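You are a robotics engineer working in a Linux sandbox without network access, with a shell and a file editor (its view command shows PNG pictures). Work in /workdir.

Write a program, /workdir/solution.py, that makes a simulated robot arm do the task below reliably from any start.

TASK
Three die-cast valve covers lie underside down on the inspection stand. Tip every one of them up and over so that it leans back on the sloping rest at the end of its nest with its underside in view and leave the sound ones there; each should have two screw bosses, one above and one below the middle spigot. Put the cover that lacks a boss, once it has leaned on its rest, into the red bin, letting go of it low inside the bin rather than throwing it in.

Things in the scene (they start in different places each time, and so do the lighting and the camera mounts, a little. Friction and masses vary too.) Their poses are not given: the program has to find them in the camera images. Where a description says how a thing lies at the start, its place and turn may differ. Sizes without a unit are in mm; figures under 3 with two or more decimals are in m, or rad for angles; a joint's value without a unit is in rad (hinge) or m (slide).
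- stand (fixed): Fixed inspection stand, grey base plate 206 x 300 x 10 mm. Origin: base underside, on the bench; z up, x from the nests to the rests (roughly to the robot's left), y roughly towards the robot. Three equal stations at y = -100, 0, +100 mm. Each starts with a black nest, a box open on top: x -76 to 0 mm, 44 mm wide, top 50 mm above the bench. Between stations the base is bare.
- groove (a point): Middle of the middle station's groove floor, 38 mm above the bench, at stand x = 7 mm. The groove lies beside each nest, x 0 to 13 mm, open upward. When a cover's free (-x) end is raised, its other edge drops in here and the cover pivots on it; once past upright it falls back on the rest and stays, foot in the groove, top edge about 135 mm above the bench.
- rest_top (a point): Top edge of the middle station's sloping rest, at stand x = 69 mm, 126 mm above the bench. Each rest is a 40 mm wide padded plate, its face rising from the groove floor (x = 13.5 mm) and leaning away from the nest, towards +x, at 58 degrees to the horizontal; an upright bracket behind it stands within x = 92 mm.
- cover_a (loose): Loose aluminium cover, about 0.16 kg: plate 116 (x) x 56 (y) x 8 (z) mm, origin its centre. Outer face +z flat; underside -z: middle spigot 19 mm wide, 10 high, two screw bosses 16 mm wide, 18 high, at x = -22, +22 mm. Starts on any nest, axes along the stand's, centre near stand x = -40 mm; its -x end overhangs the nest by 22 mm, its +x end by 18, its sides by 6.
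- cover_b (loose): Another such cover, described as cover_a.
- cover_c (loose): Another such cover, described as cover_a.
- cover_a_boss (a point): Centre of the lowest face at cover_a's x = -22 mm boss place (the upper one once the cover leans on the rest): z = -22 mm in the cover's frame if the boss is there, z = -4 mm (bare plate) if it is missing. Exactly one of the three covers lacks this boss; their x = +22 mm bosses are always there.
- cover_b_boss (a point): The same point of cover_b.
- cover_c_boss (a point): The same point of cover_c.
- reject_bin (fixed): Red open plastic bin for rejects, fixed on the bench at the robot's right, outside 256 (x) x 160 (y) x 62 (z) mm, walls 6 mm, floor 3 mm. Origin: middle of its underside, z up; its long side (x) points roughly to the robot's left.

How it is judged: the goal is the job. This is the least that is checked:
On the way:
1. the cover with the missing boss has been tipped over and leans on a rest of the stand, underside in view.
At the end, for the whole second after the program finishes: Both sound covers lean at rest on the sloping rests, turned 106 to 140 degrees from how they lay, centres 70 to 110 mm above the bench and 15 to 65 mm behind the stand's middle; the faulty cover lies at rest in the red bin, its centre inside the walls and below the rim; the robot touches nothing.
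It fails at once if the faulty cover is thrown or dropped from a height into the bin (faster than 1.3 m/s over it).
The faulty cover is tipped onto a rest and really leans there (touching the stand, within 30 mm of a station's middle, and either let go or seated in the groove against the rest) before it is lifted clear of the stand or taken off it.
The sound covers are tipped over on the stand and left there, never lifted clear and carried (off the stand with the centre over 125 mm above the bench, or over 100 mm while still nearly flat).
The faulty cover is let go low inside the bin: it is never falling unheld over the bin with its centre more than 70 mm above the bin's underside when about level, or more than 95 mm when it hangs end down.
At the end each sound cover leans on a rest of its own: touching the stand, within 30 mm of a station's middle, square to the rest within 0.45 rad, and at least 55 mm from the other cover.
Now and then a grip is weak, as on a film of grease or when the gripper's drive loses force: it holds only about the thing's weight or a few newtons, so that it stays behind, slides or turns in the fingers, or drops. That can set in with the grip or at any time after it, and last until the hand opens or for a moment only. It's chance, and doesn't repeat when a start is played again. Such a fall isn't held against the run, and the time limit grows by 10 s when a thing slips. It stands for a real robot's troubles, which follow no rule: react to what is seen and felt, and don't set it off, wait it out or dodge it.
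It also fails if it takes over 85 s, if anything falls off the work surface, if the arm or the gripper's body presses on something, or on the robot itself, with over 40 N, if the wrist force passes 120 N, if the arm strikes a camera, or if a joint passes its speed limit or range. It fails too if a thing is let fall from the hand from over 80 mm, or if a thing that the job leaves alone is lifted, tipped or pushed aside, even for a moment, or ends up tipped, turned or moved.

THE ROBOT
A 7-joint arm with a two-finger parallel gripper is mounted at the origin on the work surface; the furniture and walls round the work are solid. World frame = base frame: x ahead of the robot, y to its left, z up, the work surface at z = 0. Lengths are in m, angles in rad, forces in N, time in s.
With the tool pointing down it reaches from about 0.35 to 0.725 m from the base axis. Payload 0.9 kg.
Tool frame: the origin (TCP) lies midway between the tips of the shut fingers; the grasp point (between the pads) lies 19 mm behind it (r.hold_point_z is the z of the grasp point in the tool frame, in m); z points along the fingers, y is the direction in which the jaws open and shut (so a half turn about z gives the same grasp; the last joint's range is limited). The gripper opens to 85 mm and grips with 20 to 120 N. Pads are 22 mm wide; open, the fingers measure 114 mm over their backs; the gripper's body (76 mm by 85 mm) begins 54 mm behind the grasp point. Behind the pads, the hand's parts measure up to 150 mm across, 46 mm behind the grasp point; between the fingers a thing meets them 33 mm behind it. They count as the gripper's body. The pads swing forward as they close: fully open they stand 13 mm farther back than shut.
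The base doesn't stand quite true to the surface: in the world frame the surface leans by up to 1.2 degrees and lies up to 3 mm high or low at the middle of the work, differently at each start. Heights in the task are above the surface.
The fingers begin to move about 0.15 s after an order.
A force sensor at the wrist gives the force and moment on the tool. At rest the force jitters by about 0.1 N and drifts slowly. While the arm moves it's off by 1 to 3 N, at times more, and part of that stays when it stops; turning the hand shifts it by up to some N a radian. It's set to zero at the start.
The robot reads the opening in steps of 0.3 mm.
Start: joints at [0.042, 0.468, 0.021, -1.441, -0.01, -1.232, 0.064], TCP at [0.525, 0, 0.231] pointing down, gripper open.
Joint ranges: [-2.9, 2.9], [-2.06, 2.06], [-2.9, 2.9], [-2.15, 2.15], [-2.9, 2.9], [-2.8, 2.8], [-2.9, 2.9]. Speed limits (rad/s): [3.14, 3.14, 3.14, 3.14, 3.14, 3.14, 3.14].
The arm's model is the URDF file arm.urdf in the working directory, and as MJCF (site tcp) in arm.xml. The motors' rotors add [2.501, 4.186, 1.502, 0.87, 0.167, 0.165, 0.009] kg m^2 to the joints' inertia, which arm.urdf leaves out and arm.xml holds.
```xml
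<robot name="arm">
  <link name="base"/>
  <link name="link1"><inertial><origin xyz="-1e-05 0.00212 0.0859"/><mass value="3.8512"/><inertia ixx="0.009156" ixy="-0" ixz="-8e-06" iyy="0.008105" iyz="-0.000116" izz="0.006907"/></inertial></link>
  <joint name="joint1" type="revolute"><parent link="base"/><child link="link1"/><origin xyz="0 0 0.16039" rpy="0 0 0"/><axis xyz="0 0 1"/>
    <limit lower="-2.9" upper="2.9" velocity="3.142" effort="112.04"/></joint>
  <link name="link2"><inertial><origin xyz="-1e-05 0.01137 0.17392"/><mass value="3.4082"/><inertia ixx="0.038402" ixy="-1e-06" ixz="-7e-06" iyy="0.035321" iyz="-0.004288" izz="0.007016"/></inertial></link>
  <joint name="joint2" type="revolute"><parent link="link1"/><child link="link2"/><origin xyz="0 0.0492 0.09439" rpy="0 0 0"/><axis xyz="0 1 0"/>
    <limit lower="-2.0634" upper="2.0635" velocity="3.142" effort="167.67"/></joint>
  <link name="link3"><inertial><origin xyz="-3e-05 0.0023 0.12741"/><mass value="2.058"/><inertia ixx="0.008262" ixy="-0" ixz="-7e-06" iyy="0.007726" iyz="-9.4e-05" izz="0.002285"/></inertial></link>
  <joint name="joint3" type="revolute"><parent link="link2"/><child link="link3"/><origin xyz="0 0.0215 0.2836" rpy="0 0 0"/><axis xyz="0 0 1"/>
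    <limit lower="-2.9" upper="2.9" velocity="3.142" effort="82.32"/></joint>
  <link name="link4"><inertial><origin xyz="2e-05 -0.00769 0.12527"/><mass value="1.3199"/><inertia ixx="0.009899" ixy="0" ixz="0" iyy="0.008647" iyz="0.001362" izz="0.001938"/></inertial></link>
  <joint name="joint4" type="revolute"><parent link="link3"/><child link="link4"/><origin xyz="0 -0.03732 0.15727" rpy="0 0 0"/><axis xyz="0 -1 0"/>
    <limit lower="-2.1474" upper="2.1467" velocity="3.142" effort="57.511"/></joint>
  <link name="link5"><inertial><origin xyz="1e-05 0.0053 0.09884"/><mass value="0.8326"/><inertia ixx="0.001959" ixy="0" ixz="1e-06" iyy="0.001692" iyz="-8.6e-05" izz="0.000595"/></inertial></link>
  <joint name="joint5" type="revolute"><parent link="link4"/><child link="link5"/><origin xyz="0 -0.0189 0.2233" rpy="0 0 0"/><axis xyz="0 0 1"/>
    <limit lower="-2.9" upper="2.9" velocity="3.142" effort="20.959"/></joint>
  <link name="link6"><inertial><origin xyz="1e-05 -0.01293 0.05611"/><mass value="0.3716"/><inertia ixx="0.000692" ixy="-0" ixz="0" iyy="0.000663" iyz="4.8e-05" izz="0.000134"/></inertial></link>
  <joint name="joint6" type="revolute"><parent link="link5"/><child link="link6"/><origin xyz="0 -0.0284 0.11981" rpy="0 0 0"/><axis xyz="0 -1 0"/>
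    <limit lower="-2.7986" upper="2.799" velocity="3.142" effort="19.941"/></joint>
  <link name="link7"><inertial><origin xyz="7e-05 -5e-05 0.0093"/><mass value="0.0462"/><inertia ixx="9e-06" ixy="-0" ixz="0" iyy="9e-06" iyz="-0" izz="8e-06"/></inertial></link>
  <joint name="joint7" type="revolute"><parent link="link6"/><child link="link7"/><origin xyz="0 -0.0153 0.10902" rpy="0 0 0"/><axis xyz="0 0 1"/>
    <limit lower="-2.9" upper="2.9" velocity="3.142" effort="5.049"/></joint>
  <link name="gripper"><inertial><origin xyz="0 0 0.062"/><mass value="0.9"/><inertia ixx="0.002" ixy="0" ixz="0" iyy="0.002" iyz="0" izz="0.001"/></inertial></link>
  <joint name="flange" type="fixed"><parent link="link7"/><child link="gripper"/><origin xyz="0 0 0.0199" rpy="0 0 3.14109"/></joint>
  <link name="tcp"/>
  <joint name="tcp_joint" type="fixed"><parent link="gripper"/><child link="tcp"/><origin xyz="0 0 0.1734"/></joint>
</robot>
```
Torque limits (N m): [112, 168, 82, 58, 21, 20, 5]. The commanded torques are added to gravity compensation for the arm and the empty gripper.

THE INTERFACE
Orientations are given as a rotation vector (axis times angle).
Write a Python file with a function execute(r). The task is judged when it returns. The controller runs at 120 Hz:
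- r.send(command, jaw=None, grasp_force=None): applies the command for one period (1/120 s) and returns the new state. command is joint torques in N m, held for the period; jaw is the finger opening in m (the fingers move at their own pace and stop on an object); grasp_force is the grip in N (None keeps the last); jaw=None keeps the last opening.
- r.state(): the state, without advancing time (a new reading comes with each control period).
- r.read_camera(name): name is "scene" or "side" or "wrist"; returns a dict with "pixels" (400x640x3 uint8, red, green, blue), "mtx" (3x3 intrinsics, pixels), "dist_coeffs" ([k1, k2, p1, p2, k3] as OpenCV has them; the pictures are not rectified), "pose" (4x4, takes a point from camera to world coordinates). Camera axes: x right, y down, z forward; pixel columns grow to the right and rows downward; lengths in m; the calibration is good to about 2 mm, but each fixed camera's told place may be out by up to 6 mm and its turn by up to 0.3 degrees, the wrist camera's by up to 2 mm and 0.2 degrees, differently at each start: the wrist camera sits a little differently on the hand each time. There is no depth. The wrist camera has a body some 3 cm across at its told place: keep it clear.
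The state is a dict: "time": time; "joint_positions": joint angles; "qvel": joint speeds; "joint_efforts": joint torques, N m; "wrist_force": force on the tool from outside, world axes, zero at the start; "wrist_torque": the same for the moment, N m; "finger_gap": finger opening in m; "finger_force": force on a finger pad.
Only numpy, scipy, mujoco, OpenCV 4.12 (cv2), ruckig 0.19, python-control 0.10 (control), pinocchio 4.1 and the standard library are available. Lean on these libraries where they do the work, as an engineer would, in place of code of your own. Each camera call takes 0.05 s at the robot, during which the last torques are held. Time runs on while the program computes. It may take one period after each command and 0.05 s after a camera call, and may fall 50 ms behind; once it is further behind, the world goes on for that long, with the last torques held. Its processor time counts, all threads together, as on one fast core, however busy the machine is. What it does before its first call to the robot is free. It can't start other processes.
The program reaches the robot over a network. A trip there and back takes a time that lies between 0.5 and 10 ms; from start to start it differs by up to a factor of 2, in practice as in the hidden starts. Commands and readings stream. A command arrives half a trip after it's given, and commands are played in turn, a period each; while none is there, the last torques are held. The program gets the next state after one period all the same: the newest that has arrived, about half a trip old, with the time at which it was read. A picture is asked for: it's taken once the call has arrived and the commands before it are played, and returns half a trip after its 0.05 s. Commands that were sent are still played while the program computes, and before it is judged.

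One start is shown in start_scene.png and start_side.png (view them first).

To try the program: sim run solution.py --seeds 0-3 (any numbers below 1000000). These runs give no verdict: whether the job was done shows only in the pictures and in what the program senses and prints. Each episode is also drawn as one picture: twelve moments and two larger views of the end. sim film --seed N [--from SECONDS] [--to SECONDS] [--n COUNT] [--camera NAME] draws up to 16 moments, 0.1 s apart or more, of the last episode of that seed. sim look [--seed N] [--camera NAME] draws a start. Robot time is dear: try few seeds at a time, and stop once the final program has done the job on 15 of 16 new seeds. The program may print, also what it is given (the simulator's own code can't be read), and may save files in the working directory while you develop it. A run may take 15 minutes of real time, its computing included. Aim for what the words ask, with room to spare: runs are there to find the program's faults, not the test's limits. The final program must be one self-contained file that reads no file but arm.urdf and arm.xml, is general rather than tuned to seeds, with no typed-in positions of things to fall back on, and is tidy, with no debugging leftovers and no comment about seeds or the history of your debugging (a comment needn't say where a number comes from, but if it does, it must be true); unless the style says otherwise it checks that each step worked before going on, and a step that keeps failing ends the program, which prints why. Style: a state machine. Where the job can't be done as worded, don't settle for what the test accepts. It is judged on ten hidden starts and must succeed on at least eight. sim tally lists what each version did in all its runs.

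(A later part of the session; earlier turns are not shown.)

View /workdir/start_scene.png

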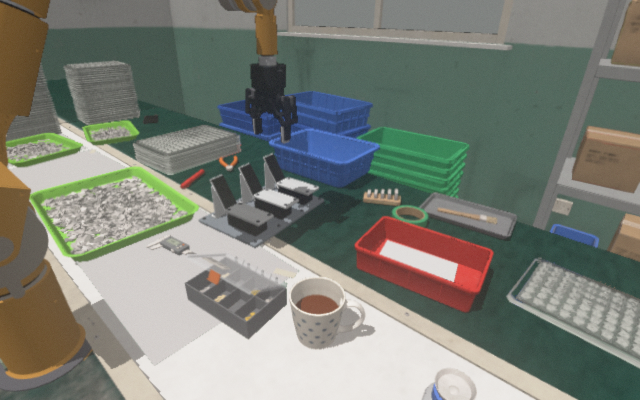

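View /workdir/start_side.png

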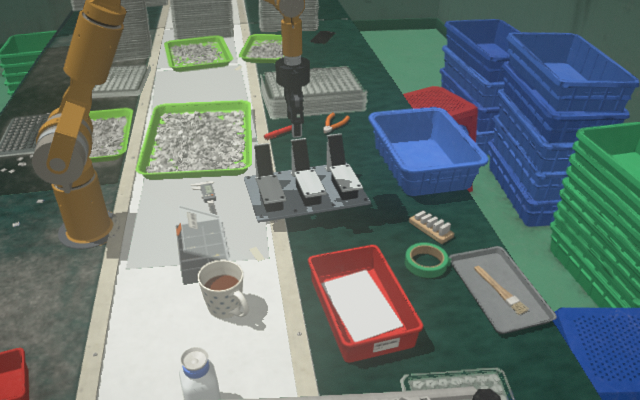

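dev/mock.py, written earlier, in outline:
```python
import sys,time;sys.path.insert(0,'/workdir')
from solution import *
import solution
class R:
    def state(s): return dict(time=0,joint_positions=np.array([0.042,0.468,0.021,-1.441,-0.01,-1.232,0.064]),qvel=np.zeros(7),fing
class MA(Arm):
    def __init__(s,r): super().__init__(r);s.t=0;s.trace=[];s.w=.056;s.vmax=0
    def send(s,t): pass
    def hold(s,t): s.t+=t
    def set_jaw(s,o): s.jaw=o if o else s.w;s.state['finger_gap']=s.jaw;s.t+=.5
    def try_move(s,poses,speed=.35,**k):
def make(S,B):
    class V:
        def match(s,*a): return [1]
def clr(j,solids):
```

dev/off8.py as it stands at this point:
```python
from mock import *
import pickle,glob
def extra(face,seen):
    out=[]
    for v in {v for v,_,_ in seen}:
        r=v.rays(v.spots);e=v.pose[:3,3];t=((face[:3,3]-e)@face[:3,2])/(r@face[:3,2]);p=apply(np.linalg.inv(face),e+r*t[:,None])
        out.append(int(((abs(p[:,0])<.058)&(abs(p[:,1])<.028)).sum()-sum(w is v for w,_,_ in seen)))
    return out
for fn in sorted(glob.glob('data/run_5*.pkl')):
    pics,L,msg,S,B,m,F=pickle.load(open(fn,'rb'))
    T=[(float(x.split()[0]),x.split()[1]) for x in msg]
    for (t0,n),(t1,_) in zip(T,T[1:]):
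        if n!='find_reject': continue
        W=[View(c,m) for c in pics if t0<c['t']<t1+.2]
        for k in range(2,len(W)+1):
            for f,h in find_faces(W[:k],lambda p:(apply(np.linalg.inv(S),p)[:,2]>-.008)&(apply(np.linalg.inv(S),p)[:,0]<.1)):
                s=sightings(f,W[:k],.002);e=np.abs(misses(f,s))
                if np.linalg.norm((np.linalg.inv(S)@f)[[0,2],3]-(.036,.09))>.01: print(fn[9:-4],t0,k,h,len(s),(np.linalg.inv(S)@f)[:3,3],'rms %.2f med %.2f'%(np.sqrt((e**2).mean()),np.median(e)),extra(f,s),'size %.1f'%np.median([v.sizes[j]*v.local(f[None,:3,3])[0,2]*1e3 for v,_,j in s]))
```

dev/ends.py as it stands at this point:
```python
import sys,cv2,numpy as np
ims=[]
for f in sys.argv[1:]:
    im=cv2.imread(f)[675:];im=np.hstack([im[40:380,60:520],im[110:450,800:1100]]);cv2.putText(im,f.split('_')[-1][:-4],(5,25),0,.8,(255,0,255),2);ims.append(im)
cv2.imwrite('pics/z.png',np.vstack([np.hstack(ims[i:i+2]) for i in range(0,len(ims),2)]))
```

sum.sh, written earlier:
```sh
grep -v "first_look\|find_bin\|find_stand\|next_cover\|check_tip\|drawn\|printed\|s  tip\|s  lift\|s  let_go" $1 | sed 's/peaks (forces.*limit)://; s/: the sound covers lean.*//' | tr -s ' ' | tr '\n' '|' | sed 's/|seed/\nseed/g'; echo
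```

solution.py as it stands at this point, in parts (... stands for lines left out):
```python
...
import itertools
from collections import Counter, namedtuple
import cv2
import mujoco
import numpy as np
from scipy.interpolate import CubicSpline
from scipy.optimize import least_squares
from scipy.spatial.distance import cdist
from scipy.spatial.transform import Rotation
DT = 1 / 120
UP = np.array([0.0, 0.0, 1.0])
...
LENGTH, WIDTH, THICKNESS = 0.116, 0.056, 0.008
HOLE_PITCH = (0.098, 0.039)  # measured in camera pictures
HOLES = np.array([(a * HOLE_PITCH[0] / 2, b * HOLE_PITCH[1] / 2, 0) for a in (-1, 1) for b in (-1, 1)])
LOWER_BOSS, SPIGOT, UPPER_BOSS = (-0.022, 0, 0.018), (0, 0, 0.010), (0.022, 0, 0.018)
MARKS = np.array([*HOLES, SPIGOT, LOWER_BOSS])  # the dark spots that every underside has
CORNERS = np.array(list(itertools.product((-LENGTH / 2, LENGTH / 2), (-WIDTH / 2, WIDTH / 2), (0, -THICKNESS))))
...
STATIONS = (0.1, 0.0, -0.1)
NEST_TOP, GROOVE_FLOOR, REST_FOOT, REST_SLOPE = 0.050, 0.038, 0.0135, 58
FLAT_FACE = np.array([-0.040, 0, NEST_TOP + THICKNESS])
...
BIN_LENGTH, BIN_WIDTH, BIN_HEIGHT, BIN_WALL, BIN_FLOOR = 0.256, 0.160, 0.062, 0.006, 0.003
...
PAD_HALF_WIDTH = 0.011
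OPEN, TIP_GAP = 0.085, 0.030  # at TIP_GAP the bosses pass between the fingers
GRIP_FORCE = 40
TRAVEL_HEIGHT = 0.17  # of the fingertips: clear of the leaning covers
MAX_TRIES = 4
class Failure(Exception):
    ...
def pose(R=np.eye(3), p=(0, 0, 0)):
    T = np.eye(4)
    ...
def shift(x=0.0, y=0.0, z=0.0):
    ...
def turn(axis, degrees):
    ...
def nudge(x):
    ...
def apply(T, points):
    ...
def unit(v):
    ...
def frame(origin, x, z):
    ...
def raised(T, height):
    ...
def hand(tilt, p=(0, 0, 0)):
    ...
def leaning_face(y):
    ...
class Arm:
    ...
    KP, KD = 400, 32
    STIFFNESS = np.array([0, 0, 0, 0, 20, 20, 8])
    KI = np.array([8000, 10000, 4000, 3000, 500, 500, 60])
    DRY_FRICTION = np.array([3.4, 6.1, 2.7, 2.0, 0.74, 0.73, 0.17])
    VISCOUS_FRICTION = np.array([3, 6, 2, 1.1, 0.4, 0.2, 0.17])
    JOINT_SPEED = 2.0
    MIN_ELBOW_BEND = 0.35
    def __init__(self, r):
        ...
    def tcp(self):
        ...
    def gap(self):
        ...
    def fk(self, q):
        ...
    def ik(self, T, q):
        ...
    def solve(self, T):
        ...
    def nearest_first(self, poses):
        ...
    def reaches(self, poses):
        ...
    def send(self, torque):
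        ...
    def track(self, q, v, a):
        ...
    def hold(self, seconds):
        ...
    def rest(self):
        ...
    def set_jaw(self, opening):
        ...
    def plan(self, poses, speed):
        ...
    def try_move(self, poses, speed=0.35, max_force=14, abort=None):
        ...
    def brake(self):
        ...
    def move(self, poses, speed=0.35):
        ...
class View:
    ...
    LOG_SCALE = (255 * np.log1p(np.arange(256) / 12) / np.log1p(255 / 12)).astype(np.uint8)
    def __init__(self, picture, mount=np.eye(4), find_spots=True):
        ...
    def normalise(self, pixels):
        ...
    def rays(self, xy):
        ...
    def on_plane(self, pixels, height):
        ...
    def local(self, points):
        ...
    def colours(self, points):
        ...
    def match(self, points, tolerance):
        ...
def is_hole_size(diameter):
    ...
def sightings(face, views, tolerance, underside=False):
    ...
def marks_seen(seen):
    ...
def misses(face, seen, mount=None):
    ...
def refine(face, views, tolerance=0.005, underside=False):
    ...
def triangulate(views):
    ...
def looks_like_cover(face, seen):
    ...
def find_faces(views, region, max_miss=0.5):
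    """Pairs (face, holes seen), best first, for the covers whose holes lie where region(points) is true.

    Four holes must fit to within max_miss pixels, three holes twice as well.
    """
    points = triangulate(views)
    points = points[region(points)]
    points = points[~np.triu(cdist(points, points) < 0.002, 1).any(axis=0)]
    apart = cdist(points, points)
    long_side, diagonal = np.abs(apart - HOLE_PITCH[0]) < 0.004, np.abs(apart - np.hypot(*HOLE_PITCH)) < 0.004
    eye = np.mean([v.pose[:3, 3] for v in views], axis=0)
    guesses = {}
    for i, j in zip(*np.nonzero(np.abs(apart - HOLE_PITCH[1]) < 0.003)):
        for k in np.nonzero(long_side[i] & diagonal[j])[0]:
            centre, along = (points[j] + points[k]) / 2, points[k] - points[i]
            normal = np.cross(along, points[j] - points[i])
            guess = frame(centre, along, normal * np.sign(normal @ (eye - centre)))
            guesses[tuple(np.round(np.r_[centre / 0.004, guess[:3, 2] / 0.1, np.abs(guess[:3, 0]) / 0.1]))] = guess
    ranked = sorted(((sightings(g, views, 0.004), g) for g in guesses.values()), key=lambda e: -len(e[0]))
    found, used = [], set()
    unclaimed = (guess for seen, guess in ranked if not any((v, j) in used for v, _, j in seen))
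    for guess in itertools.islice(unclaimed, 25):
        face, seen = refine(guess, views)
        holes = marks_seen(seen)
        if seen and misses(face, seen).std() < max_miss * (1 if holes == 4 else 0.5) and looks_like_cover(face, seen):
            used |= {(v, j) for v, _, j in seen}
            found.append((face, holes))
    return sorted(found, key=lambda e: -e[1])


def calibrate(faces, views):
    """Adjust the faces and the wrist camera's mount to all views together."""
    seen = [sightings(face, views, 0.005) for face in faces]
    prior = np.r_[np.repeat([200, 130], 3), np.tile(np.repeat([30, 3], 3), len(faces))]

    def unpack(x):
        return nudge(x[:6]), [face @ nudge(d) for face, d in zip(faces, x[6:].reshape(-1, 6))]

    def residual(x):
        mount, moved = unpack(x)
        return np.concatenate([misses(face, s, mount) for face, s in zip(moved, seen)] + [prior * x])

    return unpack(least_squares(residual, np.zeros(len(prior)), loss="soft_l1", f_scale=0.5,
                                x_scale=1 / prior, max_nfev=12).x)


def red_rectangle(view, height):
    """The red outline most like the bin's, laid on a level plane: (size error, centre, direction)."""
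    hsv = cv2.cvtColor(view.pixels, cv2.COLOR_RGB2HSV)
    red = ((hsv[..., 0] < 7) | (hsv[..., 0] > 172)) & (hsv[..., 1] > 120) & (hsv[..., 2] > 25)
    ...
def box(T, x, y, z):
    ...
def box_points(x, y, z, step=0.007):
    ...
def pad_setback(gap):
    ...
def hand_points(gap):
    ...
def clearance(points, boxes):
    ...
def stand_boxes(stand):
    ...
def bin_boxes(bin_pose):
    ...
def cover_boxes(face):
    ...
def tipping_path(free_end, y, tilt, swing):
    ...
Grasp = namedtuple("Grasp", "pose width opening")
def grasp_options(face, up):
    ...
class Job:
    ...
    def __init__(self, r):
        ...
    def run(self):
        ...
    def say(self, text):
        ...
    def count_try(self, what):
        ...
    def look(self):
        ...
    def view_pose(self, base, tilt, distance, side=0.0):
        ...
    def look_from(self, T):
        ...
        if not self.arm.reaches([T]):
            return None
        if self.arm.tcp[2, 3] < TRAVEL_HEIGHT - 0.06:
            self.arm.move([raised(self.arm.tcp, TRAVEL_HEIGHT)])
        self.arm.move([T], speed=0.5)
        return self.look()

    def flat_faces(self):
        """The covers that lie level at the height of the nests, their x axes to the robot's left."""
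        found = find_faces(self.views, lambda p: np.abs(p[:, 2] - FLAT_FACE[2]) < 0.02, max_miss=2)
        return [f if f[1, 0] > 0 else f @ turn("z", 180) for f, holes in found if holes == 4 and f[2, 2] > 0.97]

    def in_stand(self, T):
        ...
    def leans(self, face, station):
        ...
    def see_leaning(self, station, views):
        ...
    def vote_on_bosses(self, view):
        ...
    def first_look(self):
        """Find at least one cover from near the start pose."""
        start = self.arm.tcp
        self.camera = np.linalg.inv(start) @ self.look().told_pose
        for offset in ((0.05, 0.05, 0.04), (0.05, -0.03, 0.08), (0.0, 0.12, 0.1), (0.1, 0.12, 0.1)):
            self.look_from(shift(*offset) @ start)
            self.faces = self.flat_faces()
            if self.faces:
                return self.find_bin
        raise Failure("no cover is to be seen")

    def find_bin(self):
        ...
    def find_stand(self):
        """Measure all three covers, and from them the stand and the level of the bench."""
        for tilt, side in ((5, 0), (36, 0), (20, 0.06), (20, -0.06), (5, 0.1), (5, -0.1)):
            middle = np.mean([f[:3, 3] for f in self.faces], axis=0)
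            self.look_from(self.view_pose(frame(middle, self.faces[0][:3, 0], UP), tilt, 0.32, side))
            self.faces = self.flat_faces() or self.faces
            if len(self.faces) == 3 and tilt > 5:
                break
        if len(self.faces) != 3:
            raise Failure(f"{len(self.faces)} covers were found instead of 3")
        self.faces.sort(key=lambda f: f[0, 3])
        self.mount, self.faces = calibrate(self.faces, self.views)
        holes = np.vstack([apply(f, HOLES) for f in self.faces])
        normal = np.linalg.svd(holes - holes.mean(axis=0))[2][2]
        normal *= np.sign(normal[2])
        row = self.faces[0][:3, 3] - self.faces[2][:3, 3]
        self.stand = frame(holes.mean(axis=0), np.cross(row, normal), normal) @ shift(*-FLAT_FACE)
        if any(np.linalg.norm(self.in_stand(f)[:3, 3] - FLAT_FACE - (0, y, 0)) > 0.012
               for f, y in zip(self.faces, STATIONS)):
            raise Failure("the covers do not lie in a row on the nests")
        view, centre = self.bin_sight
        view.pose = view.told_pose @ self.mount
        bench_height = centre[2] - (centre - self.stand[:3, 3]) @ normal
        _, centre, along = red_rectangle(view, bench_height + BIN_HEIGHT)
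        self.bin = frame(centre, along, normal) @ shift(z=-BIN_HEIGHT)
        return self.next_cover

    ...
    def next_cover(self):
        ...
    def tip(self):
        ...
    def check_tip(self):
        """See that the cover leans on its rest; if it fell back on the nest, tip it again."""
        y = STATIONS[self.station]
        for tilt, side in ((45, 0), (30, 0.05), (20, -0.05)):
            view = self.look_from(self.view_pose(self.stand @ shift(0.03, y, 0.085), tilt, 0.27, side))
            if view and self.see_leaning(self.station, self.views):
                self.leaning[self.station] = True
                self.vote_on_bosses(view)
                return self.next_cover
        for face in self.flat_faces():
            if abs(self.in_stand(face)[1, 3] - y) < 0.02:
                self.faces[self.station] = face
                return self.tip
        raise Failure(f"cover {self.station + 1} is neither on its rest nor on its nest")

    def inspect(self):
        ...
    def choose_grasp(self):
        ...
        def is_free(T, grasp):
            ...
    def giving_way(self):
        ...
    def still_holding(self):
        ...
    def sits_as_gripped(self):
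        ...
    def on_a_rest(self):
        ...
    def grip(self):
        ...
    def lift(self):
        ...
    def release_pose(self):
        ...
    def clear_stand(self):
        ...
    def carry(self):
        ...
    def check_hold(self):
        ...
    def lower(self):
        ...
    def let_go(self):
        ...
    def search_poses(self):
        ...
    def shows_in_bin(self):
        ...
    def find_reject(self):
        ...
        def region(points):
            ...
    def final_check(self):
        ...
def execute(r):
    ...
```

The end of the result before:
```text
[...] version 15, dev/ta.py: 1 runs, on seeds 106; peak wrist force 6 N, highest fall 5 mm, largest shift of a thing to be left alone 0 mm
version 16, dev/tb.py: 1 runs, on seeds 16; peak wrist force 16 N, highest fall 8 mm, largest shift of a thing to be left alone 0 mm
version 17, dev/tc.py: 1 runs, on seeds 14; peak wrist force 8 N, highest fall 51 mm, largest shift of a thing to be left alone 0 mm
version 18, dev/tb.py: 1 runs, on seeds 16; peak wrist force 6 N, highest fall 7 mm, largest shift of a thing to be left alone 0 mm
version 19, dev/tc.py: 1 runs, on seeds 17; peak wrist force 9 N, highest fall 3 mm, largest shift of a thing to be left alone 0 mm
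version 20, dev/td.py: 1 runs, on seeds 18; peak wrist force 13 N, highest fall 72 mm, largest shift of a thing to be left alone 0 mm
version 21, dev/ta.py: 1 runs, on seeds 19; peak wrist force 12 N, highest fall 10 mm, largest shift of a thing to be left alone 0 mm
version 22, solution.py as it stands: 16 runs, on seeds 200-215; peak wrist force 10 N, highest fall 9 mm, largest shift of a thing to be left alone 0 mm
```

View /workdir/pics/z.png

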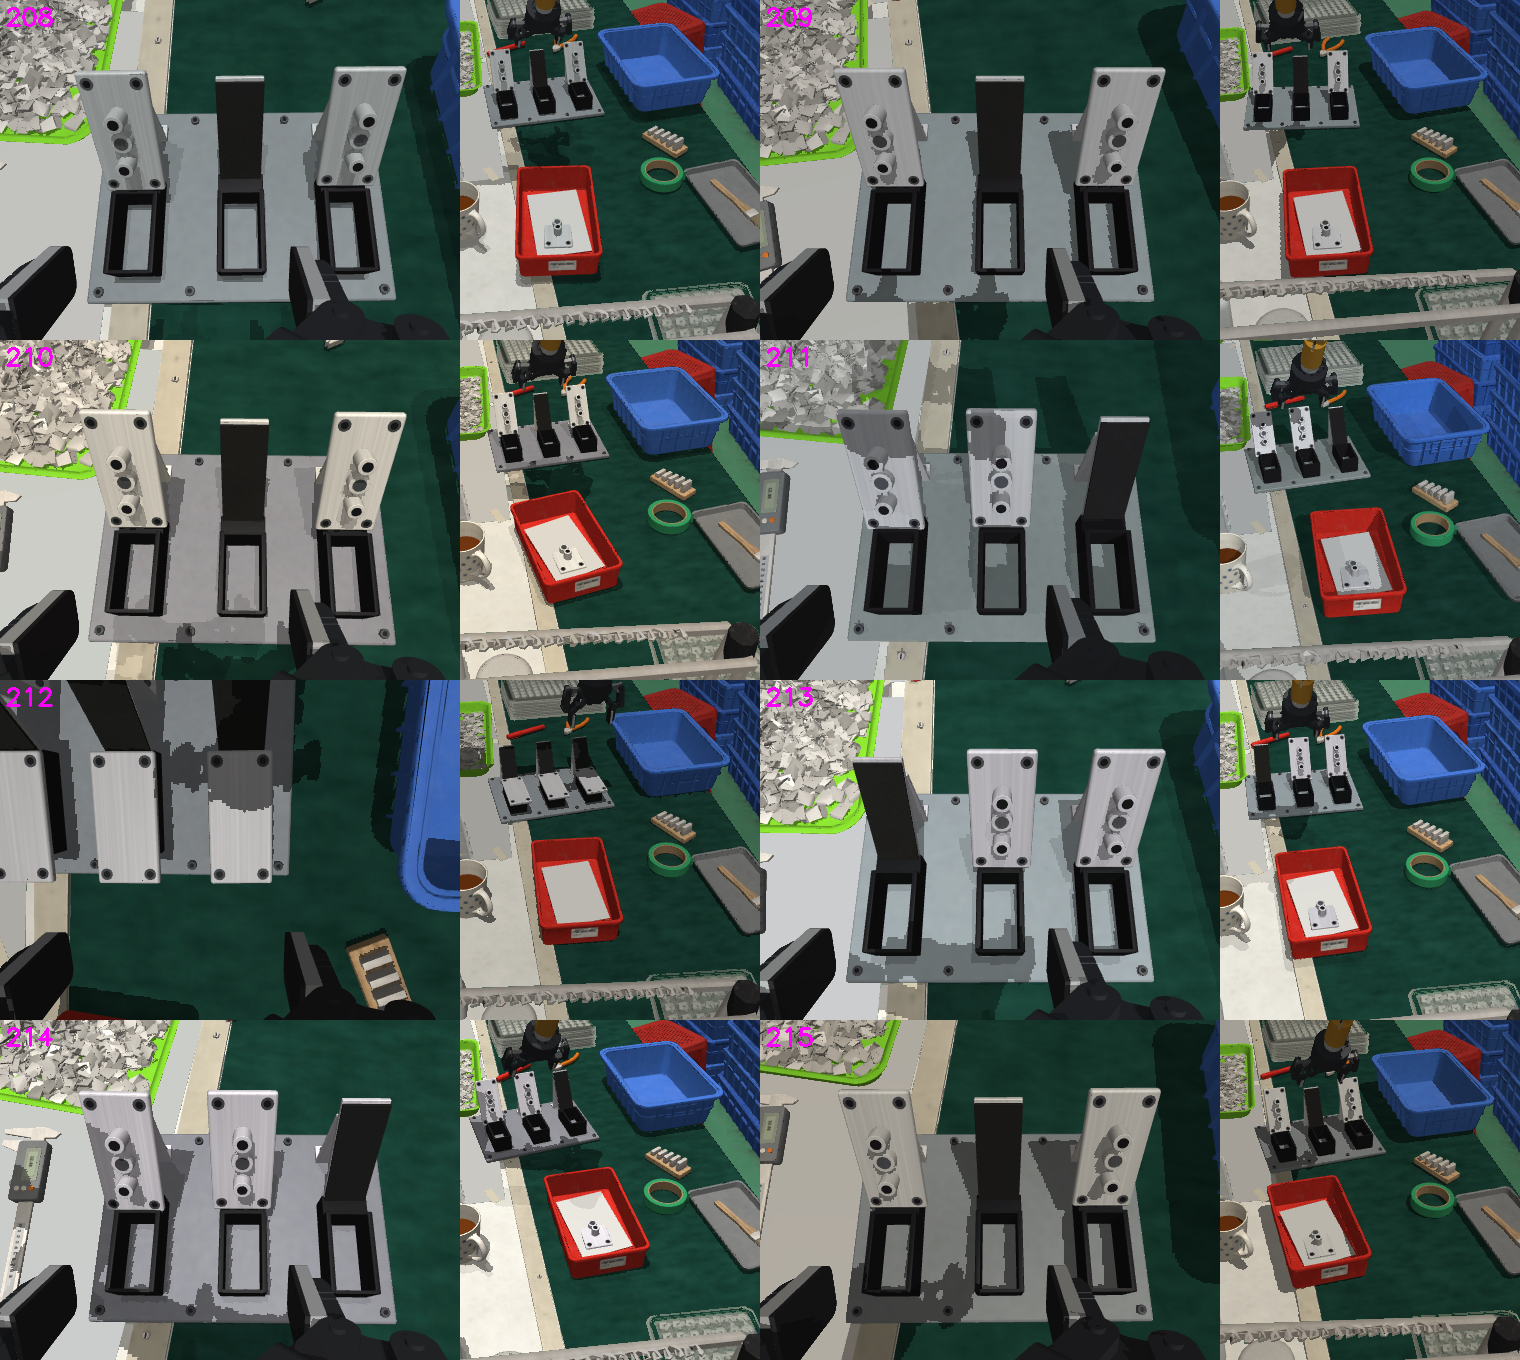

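```bash
cd /workdir; cat > dev/off10.py <<'E'
from mock import *
import pickle,glob
from collections import Counter
rng=np.random.default_rng(int(sys.argv[1]));C=Counter();ms=[]
for fn in sorted(glob.glob('data/run_5*.pkl')):
    pics,L,msg,S,B,m,F=pickle.load(open(fn,'rb'));W=[View(c) for c in pics if c['name']=='wrist'][:5];ms.append(m[:3,3]*1e3)
    true=[v.told_pose@m for v in W]
    for n in range(6):
        e=nudge(np.r_[rng.uniform(-2,2,3)*1e-3,np.radians(rng.uniform(-.2,.2,3))])
        for v,T in zip(W,true): v.pose=v.told_pose=T@e
        j=make(None,None);j.views=W;f=j.flat_faces();C[len(f)]+=1
        if len(f)!=3: print(fn,e[:3,3]*1e3,[x[:3,3].round(3) for x in f])
        else:
            mm,f=calibrate(f,W);c=np.mean([x[:3,3] for x in f],0);C['err>1mm']+=int(np.linalg.norm(c-apply(S,FLAT_FACE))>.001)
print(C,np.abs(ms).max(0))
E
export OMP_NUM_THREADS=1 OPENBLAS_NUM_THREADS=1; for i in 0 1; do python3 dev/off10.py $i > /tmp/e$i & done; wait; cat /tmp/e0 /tmp/e1
```

```text
data/run_562_75.pkl [ 1.976  1.125 -0.058] [array([0.562, 0.032, 0.062]), array([0.46 , 0.037, 0.063])]
data/run_567_136.pkl [-1.621 -1.98  -0.708] [array([0.562, 0.099, 0.056]), array([0.658, 0.084, 0.057]), array([0.462, 0.114, 0.057]), array([0.558, 0.099, 0.059])]
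Counter({3: 118, 2: 1, 4: 1, 'err>1mm': 0}) [1.422 2.204 2.036]
data/run_554_158.pkl [1.887 1.099 1.165] [array([0.558, 0.116, 0.057])]
data/run_561_153.pkl [-1.864 -1.253  0.699] [array([0.569, 0.118, 0.053]), array([0.467, 0.1  , 0.059]), array([0.57 , 0.117, 0.057]), array([0.662, 0.129, 0.056])]
data/run_561_153.pkl [-1.816 -1.301 -1.233] [array([0.57 , 0.116, 0.057]), array([0.666, 0.131, 0.054]), array([0.467, 0.1  , 0.059]), array([0.467, 0.1  , 0.059])]
data/run_561_153.pkl [1.817 1.186 0.686] [array([0.471, 0.098, 0.059]), array([0.668, 0.129, 0.056])]
data/run_562_75.pkl [ 1.305 -1.753 -1.628] [array([0.565, 0.034, 0.061]), array([0.464, 0.038, 0.064]), array([0.662, 0.031, 0.058]), array([0.462, 0.042, 0.062])]
data/run_565_66.pkl [ 1.332 -1.793  1.31 ] [array([0.56 , 0.025, 0.062]), array([0.462, 0.044, 0.062]), array([0.661, 0.01 , 0.062]), array([0.559, 0.024, 0.06 ]), array([0.461, 0.041, 0.059])]
data/run_574_67.pkl [-1.054 -1.86   1.081] [array([0.581, 0.029, 0.052]), array([0.477, 0.021, 0.057]), array([0.677, 0.038, 0.053]), array([0.578, 0.029, 0.056])]
Counter({3: 113, 4: 4, 1: 1, 2: 1, 5: 1, 'err>1mm': 0}) [1.422 2.204 2.036]
```

```bash
cd /workdir; python3 - <<'E'
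s=open('solution.py').read()
def rep(a,b):
    global s
    assert s.count(a)==1,a
    s=s.replace(a,b)
rep('''        holes = marks_seen(seen)
''','''        if any(np.linalg.norm(face[:3, 3] - other[:3, 3]) < 0.02 for other, _ in found):
            continue
        holes = marks_seen(seen)
''')
rep('''def calibrate(faces, views):
    """Adjust the faces and the wrist camera's mount to all views together."""
    seen = [sightings(face, views, 0.005) for face in faces]''','''def calibrate(faces, views, tolerance):
    """Adjust the faces and the wrist camera's mount to all views together, and correct the views."""
    seen = [sightings(face, views, tolerance) for face in faces]''')
rep('''    return unpack(least_squares(residual, np.zeros(len(prior)), loss="soft_l1", f_scale=0.5,
                                x_scale=1 / prior, max_nfev=12).x)
''','''    fit = least_squares(residual, np.zeros(len(prior)), loss="soft_l1", f_scale=0.5, x_scale=1 / prior, max_nfev=20)
    mount, moved = unpack(fit.x)
    for view in views:
        view.pose = view.told_pose @ mount
    return mount, moved
''')
rep("def flat_faces(self):","def flat_faces(self, views):")
rep("found = find_faces(self.views, lambda p: np.abs(p[:, 2]","found = find_faces(views, lambda p: np.abs(p[:, 2]")
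rep("self.faces = self.flat_faces()\n","self.faces = self.flat_faces(self.views)\n")
rep("for face in self.flat_faces():","for face in self.flat_faces(self.views):")
rep('''        """Measure all three covers, and from them the stand and the level of the bench."""
''','''        """Measure all three covers, and from them the stand and the level of the bench."""
        first = len(self.views)  # until the mount is calibrated, only views of like heading agree
''')
rep('''            self.faces = self.flat_faces() or self.faces
            if len(self.faces) == 3 and tilt > 5:
                break
        if len(self.faces) != 3:
            raise Failure(f"{len(self.faces)} covers were found instead of 3")
''','''            found = self.flat_faces(self.views[first:])
            self.faces = found or self.faces
            if len(found) == 3:
                break
        else:
            raise Failure(f"{len(found)} covers were found instead of 3")
''')
rep('''        self.mount, self.faces = calibrate(self.faces, self.views)
''','''        for tolerance in (0.008, 0.002):
            self.mount, self.faces = calibrate(self.faces, self.views, tolerance)
''')
rep("        view.pose = view.told_pose @ self.mount\n","")
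open('solution.py','w').write(s)
t=open('dev/off10.py').read().replace("f=j.flat_faces();","C['first',len(j.flat_faces(W[:2]))]+=1;f=j.flat_faces(W[3:]);").replace("mm,f=calibrate(f,W);","mm,f=calibrate(f,W,.008);mm,f=calibrate(f,W,.002);")
open('dev/off10.py','w').write(t)
E
export OMP_NUM_THREADS=1 OPENBLAS_NUM_THREADS=1; for i in 0 1 2 3; do python3 dev/off10.py $i > /tmp/e$i & done; wait; cat /tmp/e[0-3]; python3 dev/off8.py; awk 'length>120' solution.py
```

```text
Counter({3: 120, ('first', 2): 96, ('first', 3): 24, 'err>1mm': 0}) [1.422 2.204 2.036]
Counter({3: 120, ('first', 2): 96, ('first', 3): 24, 'err>1mm': 0}) [1.422 2.204 2.036]
Counter({3: 120, ('first', 2): 96, ('first', 3): 24, 'err>1mm': 0}) [1.422 2.204 2.036]
Counter({3: 120, ('first', 2): 96, ('first', 3): 24, 'err>1mm': 0}) [1.422 2.204 2.036]
545_95 24.3 2 4 8 [-0.056  0.095  0.058] rms 0.03 med 0.02 [2, 2] size 8.1
550_153 24.5 2 4 8 [-0.191 -0.098  0.009] rms 0.17 med 0.09 [2, 2] size 8.5
556_124 26.7 2 4 8 [-0.156  0.052  0.013] rms 0.06 med 0.06 [3, 2] size 8.6
556_124 26.7 3 4 12 [-0.156  0.052  0.013] rms 0.05 med 0.03 [3, 3, 2] size 8.7
567_136 24.2 2 4 8 [0.022 0.099 0.094] rms 0.03 med 0.02 [2, 2] size 9.4
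573_77 24.9 2 4 8 [-0.19  -0.073  0.009] rms 0.33 med 0.11 [2, 2] size 8.8
573_77 24.9 3 4 12 [-0.19  -0.073  0.009] rms 0.29 med 0.08 [2, 2, 2] size 8.9
```

```bash
cd /workdir; sim run solution.py --seeds 212 > /tmp/r4; sh dev/sum.sh /tmp/r4; sim run solution.py --seeds 300-307 > /tmp/r5; sh dev/sum.sh /tmp/r5; python3 dev/ends.py $(grep drawn /tmp/r5 | sed 's/.*picture: //')
```

View /workdir/pics/z.png

```text
seed 212: ran (32.11 s, 0.1 s of it while the program computed)| {'wrist_N': 6.2, 'joint_speed': 0.6}| 17.8 s inspect| 18.7 s cover 3 lacks a boss| 18.7 s grip| 21.7 s clear_stand| 22.8 s carry| 24.4 s lower| 26.7 s find_reject| 29.2 s final_check| 30.7 s done|1 run|
seed 300: ran (33.16 s)| {'wrist_N': 9.0, 'joint_speed': 0.51}| 17.5 s inspect| 18.5 s cover 1 lacks a boss| 18.5 s grip| 21.4 s clear_stand| 23.4 s carry| 25.2 s lower| 27.5 s find_reject| 30.0 s final_check| 31.7 s done
seed 301: ran (32.14 s, 0.06 s of it while the program computed)| {'wrist_N': 7.38, 'joint_speed': 0.62}| 18.0 s inspect| 18.9 s cover 2 lacks a boss| 18.9 s grip| 21.8 s clear_stand| 22.9 s carry| 24.5 s lower| 26.7 s find_reject| 29.4 s final_check| 30.7 s done
seed 302: ran (32.31 s, 0.05 s of it while the program computed)| {'wrist_N': 7.0, 'joint_speed': 0.56}| 17.6 s inspect| 18.5 s cover 2 lacks a boss| 18.5 s grip| 21.4 s clear_stand| 22.8 s carry| 24.3 s lower| 26.5 s find_reject| 29.1 s final_check| 30.9 s done
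seed 303: ran (32.07 s, 0.05 s of it while the program computed)| {'wrist_N': 7.94, 'joint_speed': 0.55}| 17.6 s inspect| 18.5 s cover 2 lacks a boss| 18.5 s grip| 21.4 s clear_stand| 22.9 s carry| 24.6 s lower| 26.8 s find_reject| 29.2 s final_check| 30.6 s done
seed 304: ran (32.97 s, 0.06 s of it while the program computed)| {'wrist_N': 8.79, 'joint_speed': 0.56}| 17.6 s inspect| 18.5 s cover 1 lacks a boss| 18.5 s grip| 21.5 s clear_stand| 23.3 s carry| 25.1 s lower| 27.4 s find_reject| 29.9 s final_check| 31.5 s done
seed 305: ran (31.91 s, 0.07 s of it while the program computed)| {'wrist_N': 6.95, 'joint_speed': 0.57}| 17.7 s inspect| 18.6 s cover 2 lacks a boss| 18.6 s grip| 21.5 s clear_stand| 22.9 s carry| 24.4 s lower| 26.7 s find_reject| 29.2 s final_check| 30.4 s done
seed 306: ran (33.04 s, 0.05 s of it while the program computed)| {'wrist_N': 6.39, 'joint_speed': 0.61}| 17.9 s inspect| 18.8 s cover 3 lacks a boss| 18.8 s grip| 21.8 s clear_stand| 22.9 s carry| 24.6 s lower| 26.8 s find_reject| 29.5 s final_check| 31.6 s done
seed 307: ran (32.42 s, 0.11 s of it while the program computed)| {'wrist_N': 7.89, 'joint_speed': 0.59}| 17.9 s inspect| 18.8 s cover 1 lacks a boss| 18.8 s grip| 21.7 s clear_stand| 23.2 s carry| 24.7 s lower| 27.0 s find_reject| 29.5 s final_check| 31.0 s done|8 run|
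```

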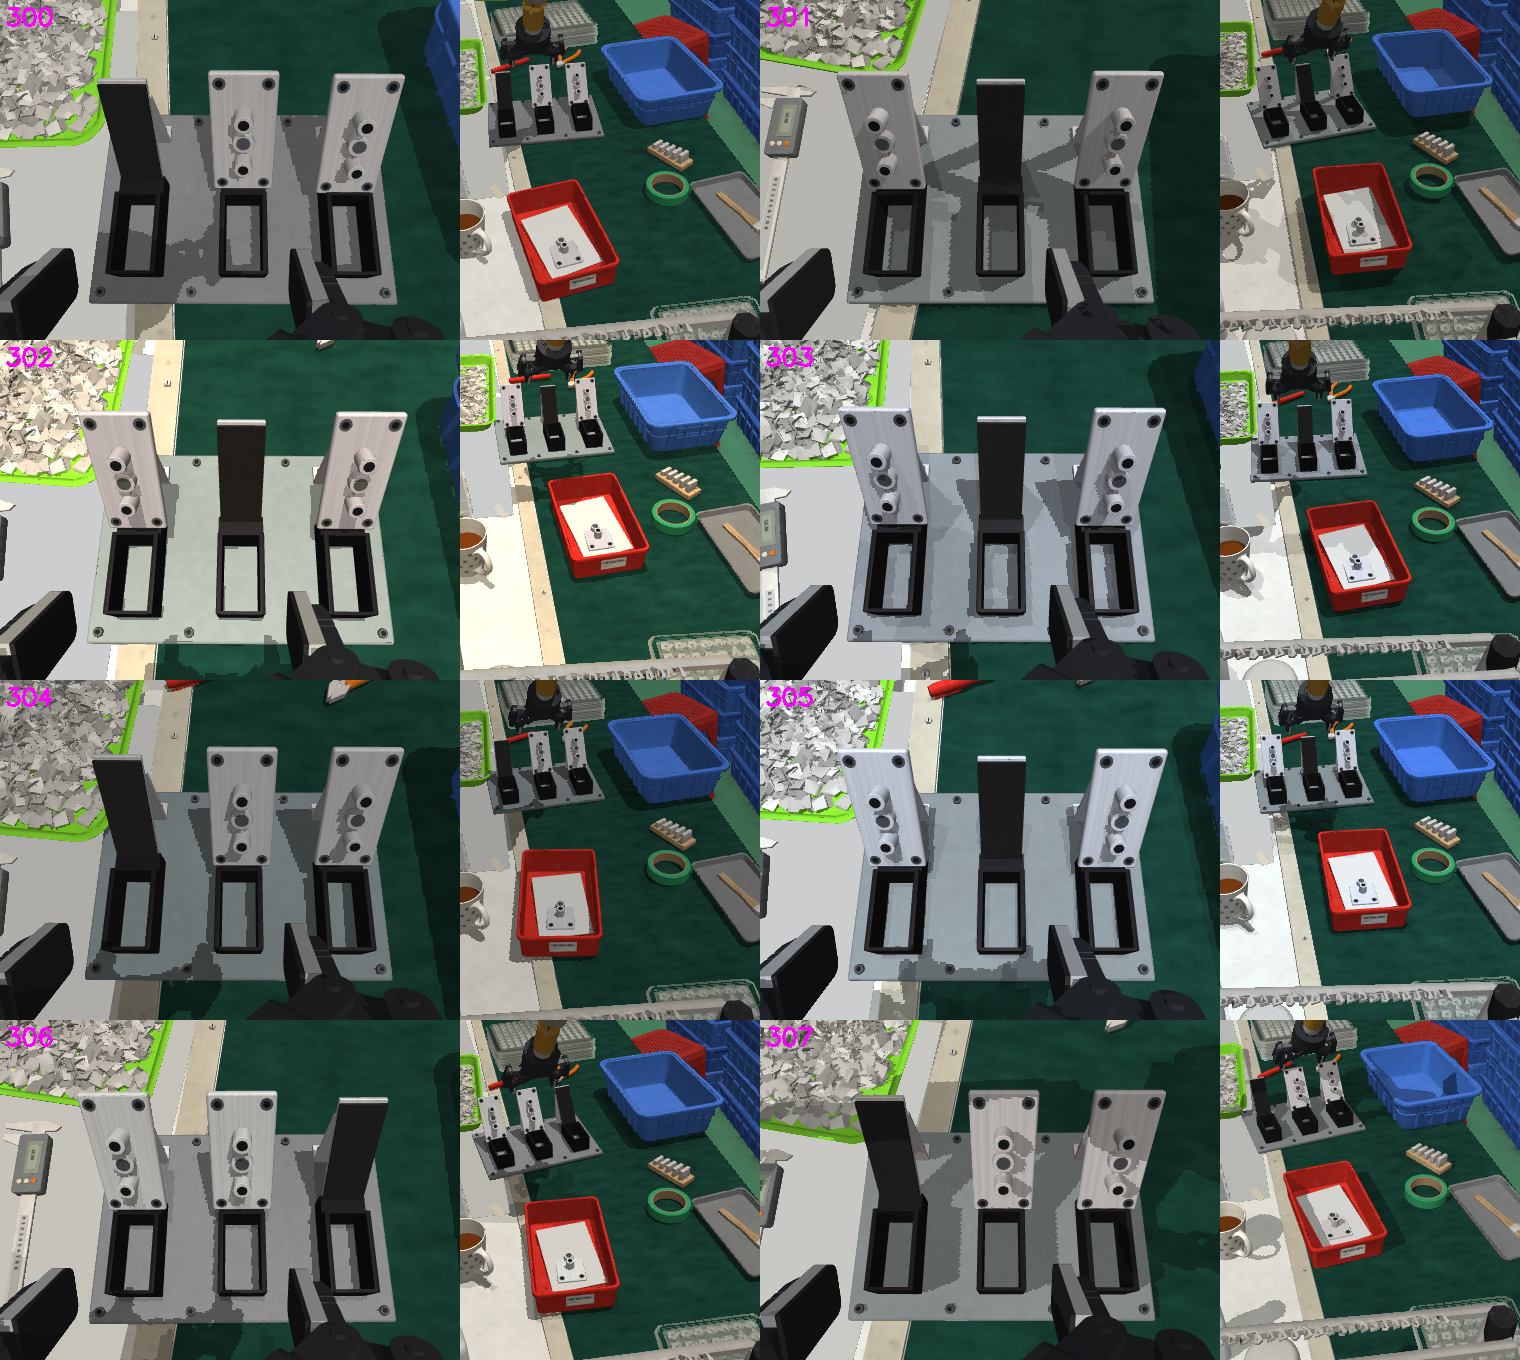

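```bash
cd /workdir; sim run solution.py --seeds 308-315 > /tmp/r6; sh dev/sum.sh /tmp/r6; python3 dev/ends.py $(grep drawn /tmp/r6 | sed 's/.*picture: //'); sim tally | tail -2; grep -n -i "seed\|debug\|pickle\|open(" solution.py; grep -n "#" solution.py | grep -v -- "----"
```

View /workdir/pics/z.png

```text
seed 308: ran (31.53 s, 0.07 s of it while the program computed)| {'wrist_N': 7.5, 'joint_speed': 0.58}| 17.6 s inspect| 18.6 s cover 2 lacks a boss| 18.6 s grip| 21.4 s clear_stand| 22.9 s carry| 24.1 s lower| 26.4 s find_reject| 28.9 s final_check| 30.1 s done
seed 309: ran (31.84 s)| {'wrist_N': 7.11, 'joint_speed': 0.58}| 17.7 s inspect| 18.7 s cover 2 lacks a boss| 18.7 s grip| 21.5 s clear_stand| 22.8 s carry| 24.2 s lower| 26.5 s find_reject| 29.0 s final_check| 30.4 s done
seed 310: ran (33.12 s, 0.06 s of it while the program computed)| {'wrist_N': 8.56, 'joint_speed': 0.56}| 17.6 s inspect| 18.6 s cover 1 lacks a boss| 18.6 s grip| 21.5 s clear_stand| 23.3 s carry| 25.2 s lower| 27.5 s find_reject| 29.9 s final_check| 31.7 s done
seed 311: ran (32.26 s, 0.07 s of it while the program computed)| {'wrist_N': 7.34, 'joint_speed': 0.56}| 17.7 s inspect| 18.6 s cover 2 lacks a boss| 18.6 s grip| 21.5 s clear_stand| 22.9 s carry| 24.6 s lower| 26.8 s find_reject| 29.3 s final_check| 30.8 s done
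seed 312: ran (32.37 s, 0.07 s of it while the program computed)| {'wrist_N': 7.07, 'joint_speed': 0.53}| 17.6 s inspect| 18.5 s cover 2 lacks a boss| 18.5 s grip| 21.4 s clear_stand| 23.0 s carry| 24.5 s lower| 26.8 s find_reject| 29.3 s final_check| 30.9 s done
seed 313: ran (32.06 s)| {'wrist_N': 7.31, 'joint_speed': 0.54}| 17.6 s inspect| 18.5 s cover 2 lacks a boss| 18.5 s grip| 21.4 s clear_stand| 22.9 s carry| 24.5 s lower| 26.7 s find_reject| 29.2 s final_check| 30.6 s done
seed 314: ran (32.96 s, 0.05 s of it while the program computed)| {'wrist_N': 6.36, 'joint_speed': 0.57}| 17.7 s inspect| 18.6 s cover 3 lacks a boss| 18.6 s grip| 21.5 s clear_stand| 22.8 s carry| 24.7 s lower| 27.0 s find_reject| 29.4 s final_check| 31.5 s done
seed 315: ran (32.69 s, 0.06 s of it while the program computed)| {'wrist_N': 9.17, 'joint_speed': 0.58}| 17.7 s inspect| 18.6 s cover 1 lacks a boss| 18.6 s grip| 21.5 s clear_stand| 23.3 s carry| 24.8 s lower| 27.1 s find_reject| 29.6 s final_check| 31.2 s done|8 run|
version 22, solution.py: 16 runs, on seeds 200-215; peak wrist force 10 N, highest fall 9 mm, largest shift of a thing to be left alone 0 mm
version 23, solution.py as it stands: 17 runs, on seeds 212,300-315; peak wrist force 9 N, highest fall 11 mm, largest shift of a thing to be left alone 0 mm
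25:# Cover
27:HOLE_PITCH = (0.098, 0.039)  # measured in camera pictures
30:MARKS = np.array([*HOLES, SPIGOT, LOWER_BOSS])  # the dark spots that every underside has
33:# Stand, in its own frame
38:# Bin
41:# Hand
43:OPEN, TIP_GAP = 0.085, 0.030  # at TIP_GAP the bosses pass between the fingers
45:TRAVEL_HEIGHT = 0.17  # of the fingertips: clear of the leaning covers
569:        self.mount = np.eye(4)  # correction to the wrist camera's told pose
570:        self.camera = None  # the wrist camera in the tool frame
572:        self.bin_sight = None  # the view from above the bin, and the rim's centre in it
573:        self.views = []  # taken since a cover was last moved
574:        self.faces = []  # by station
577:        self.station = None  # of the cover being tipped
578:        self.reject = None  # station of the faulty cover
580:        self.last_seen = None  # where the faulty cover left the hand
684:        first = len(self.views)  # until the mount is calibrated, only views of like heading agree
922:        slanted = ((5, -0.17), (-18, -0.1), (-18, 0.1), (5, 0.17), (35, 0.1), (35, -0.1))  # for a steep cover
```

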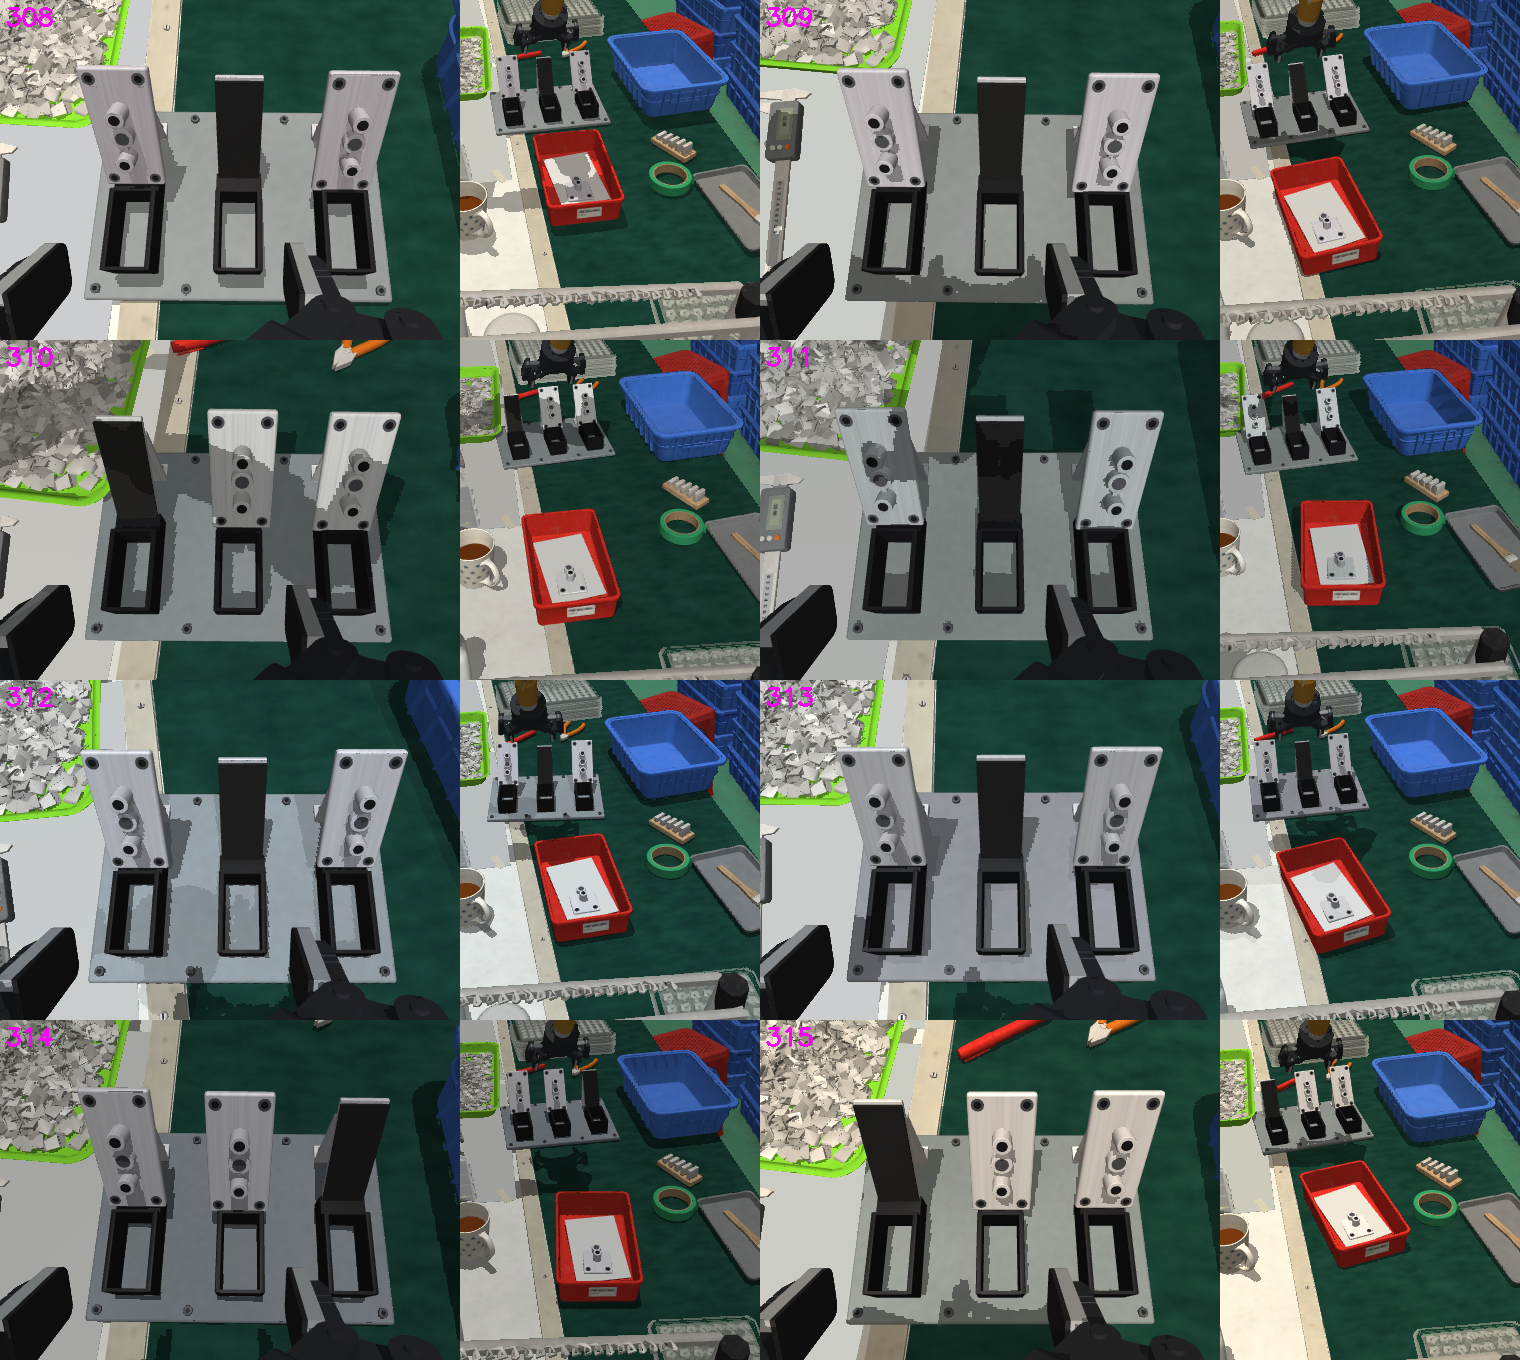

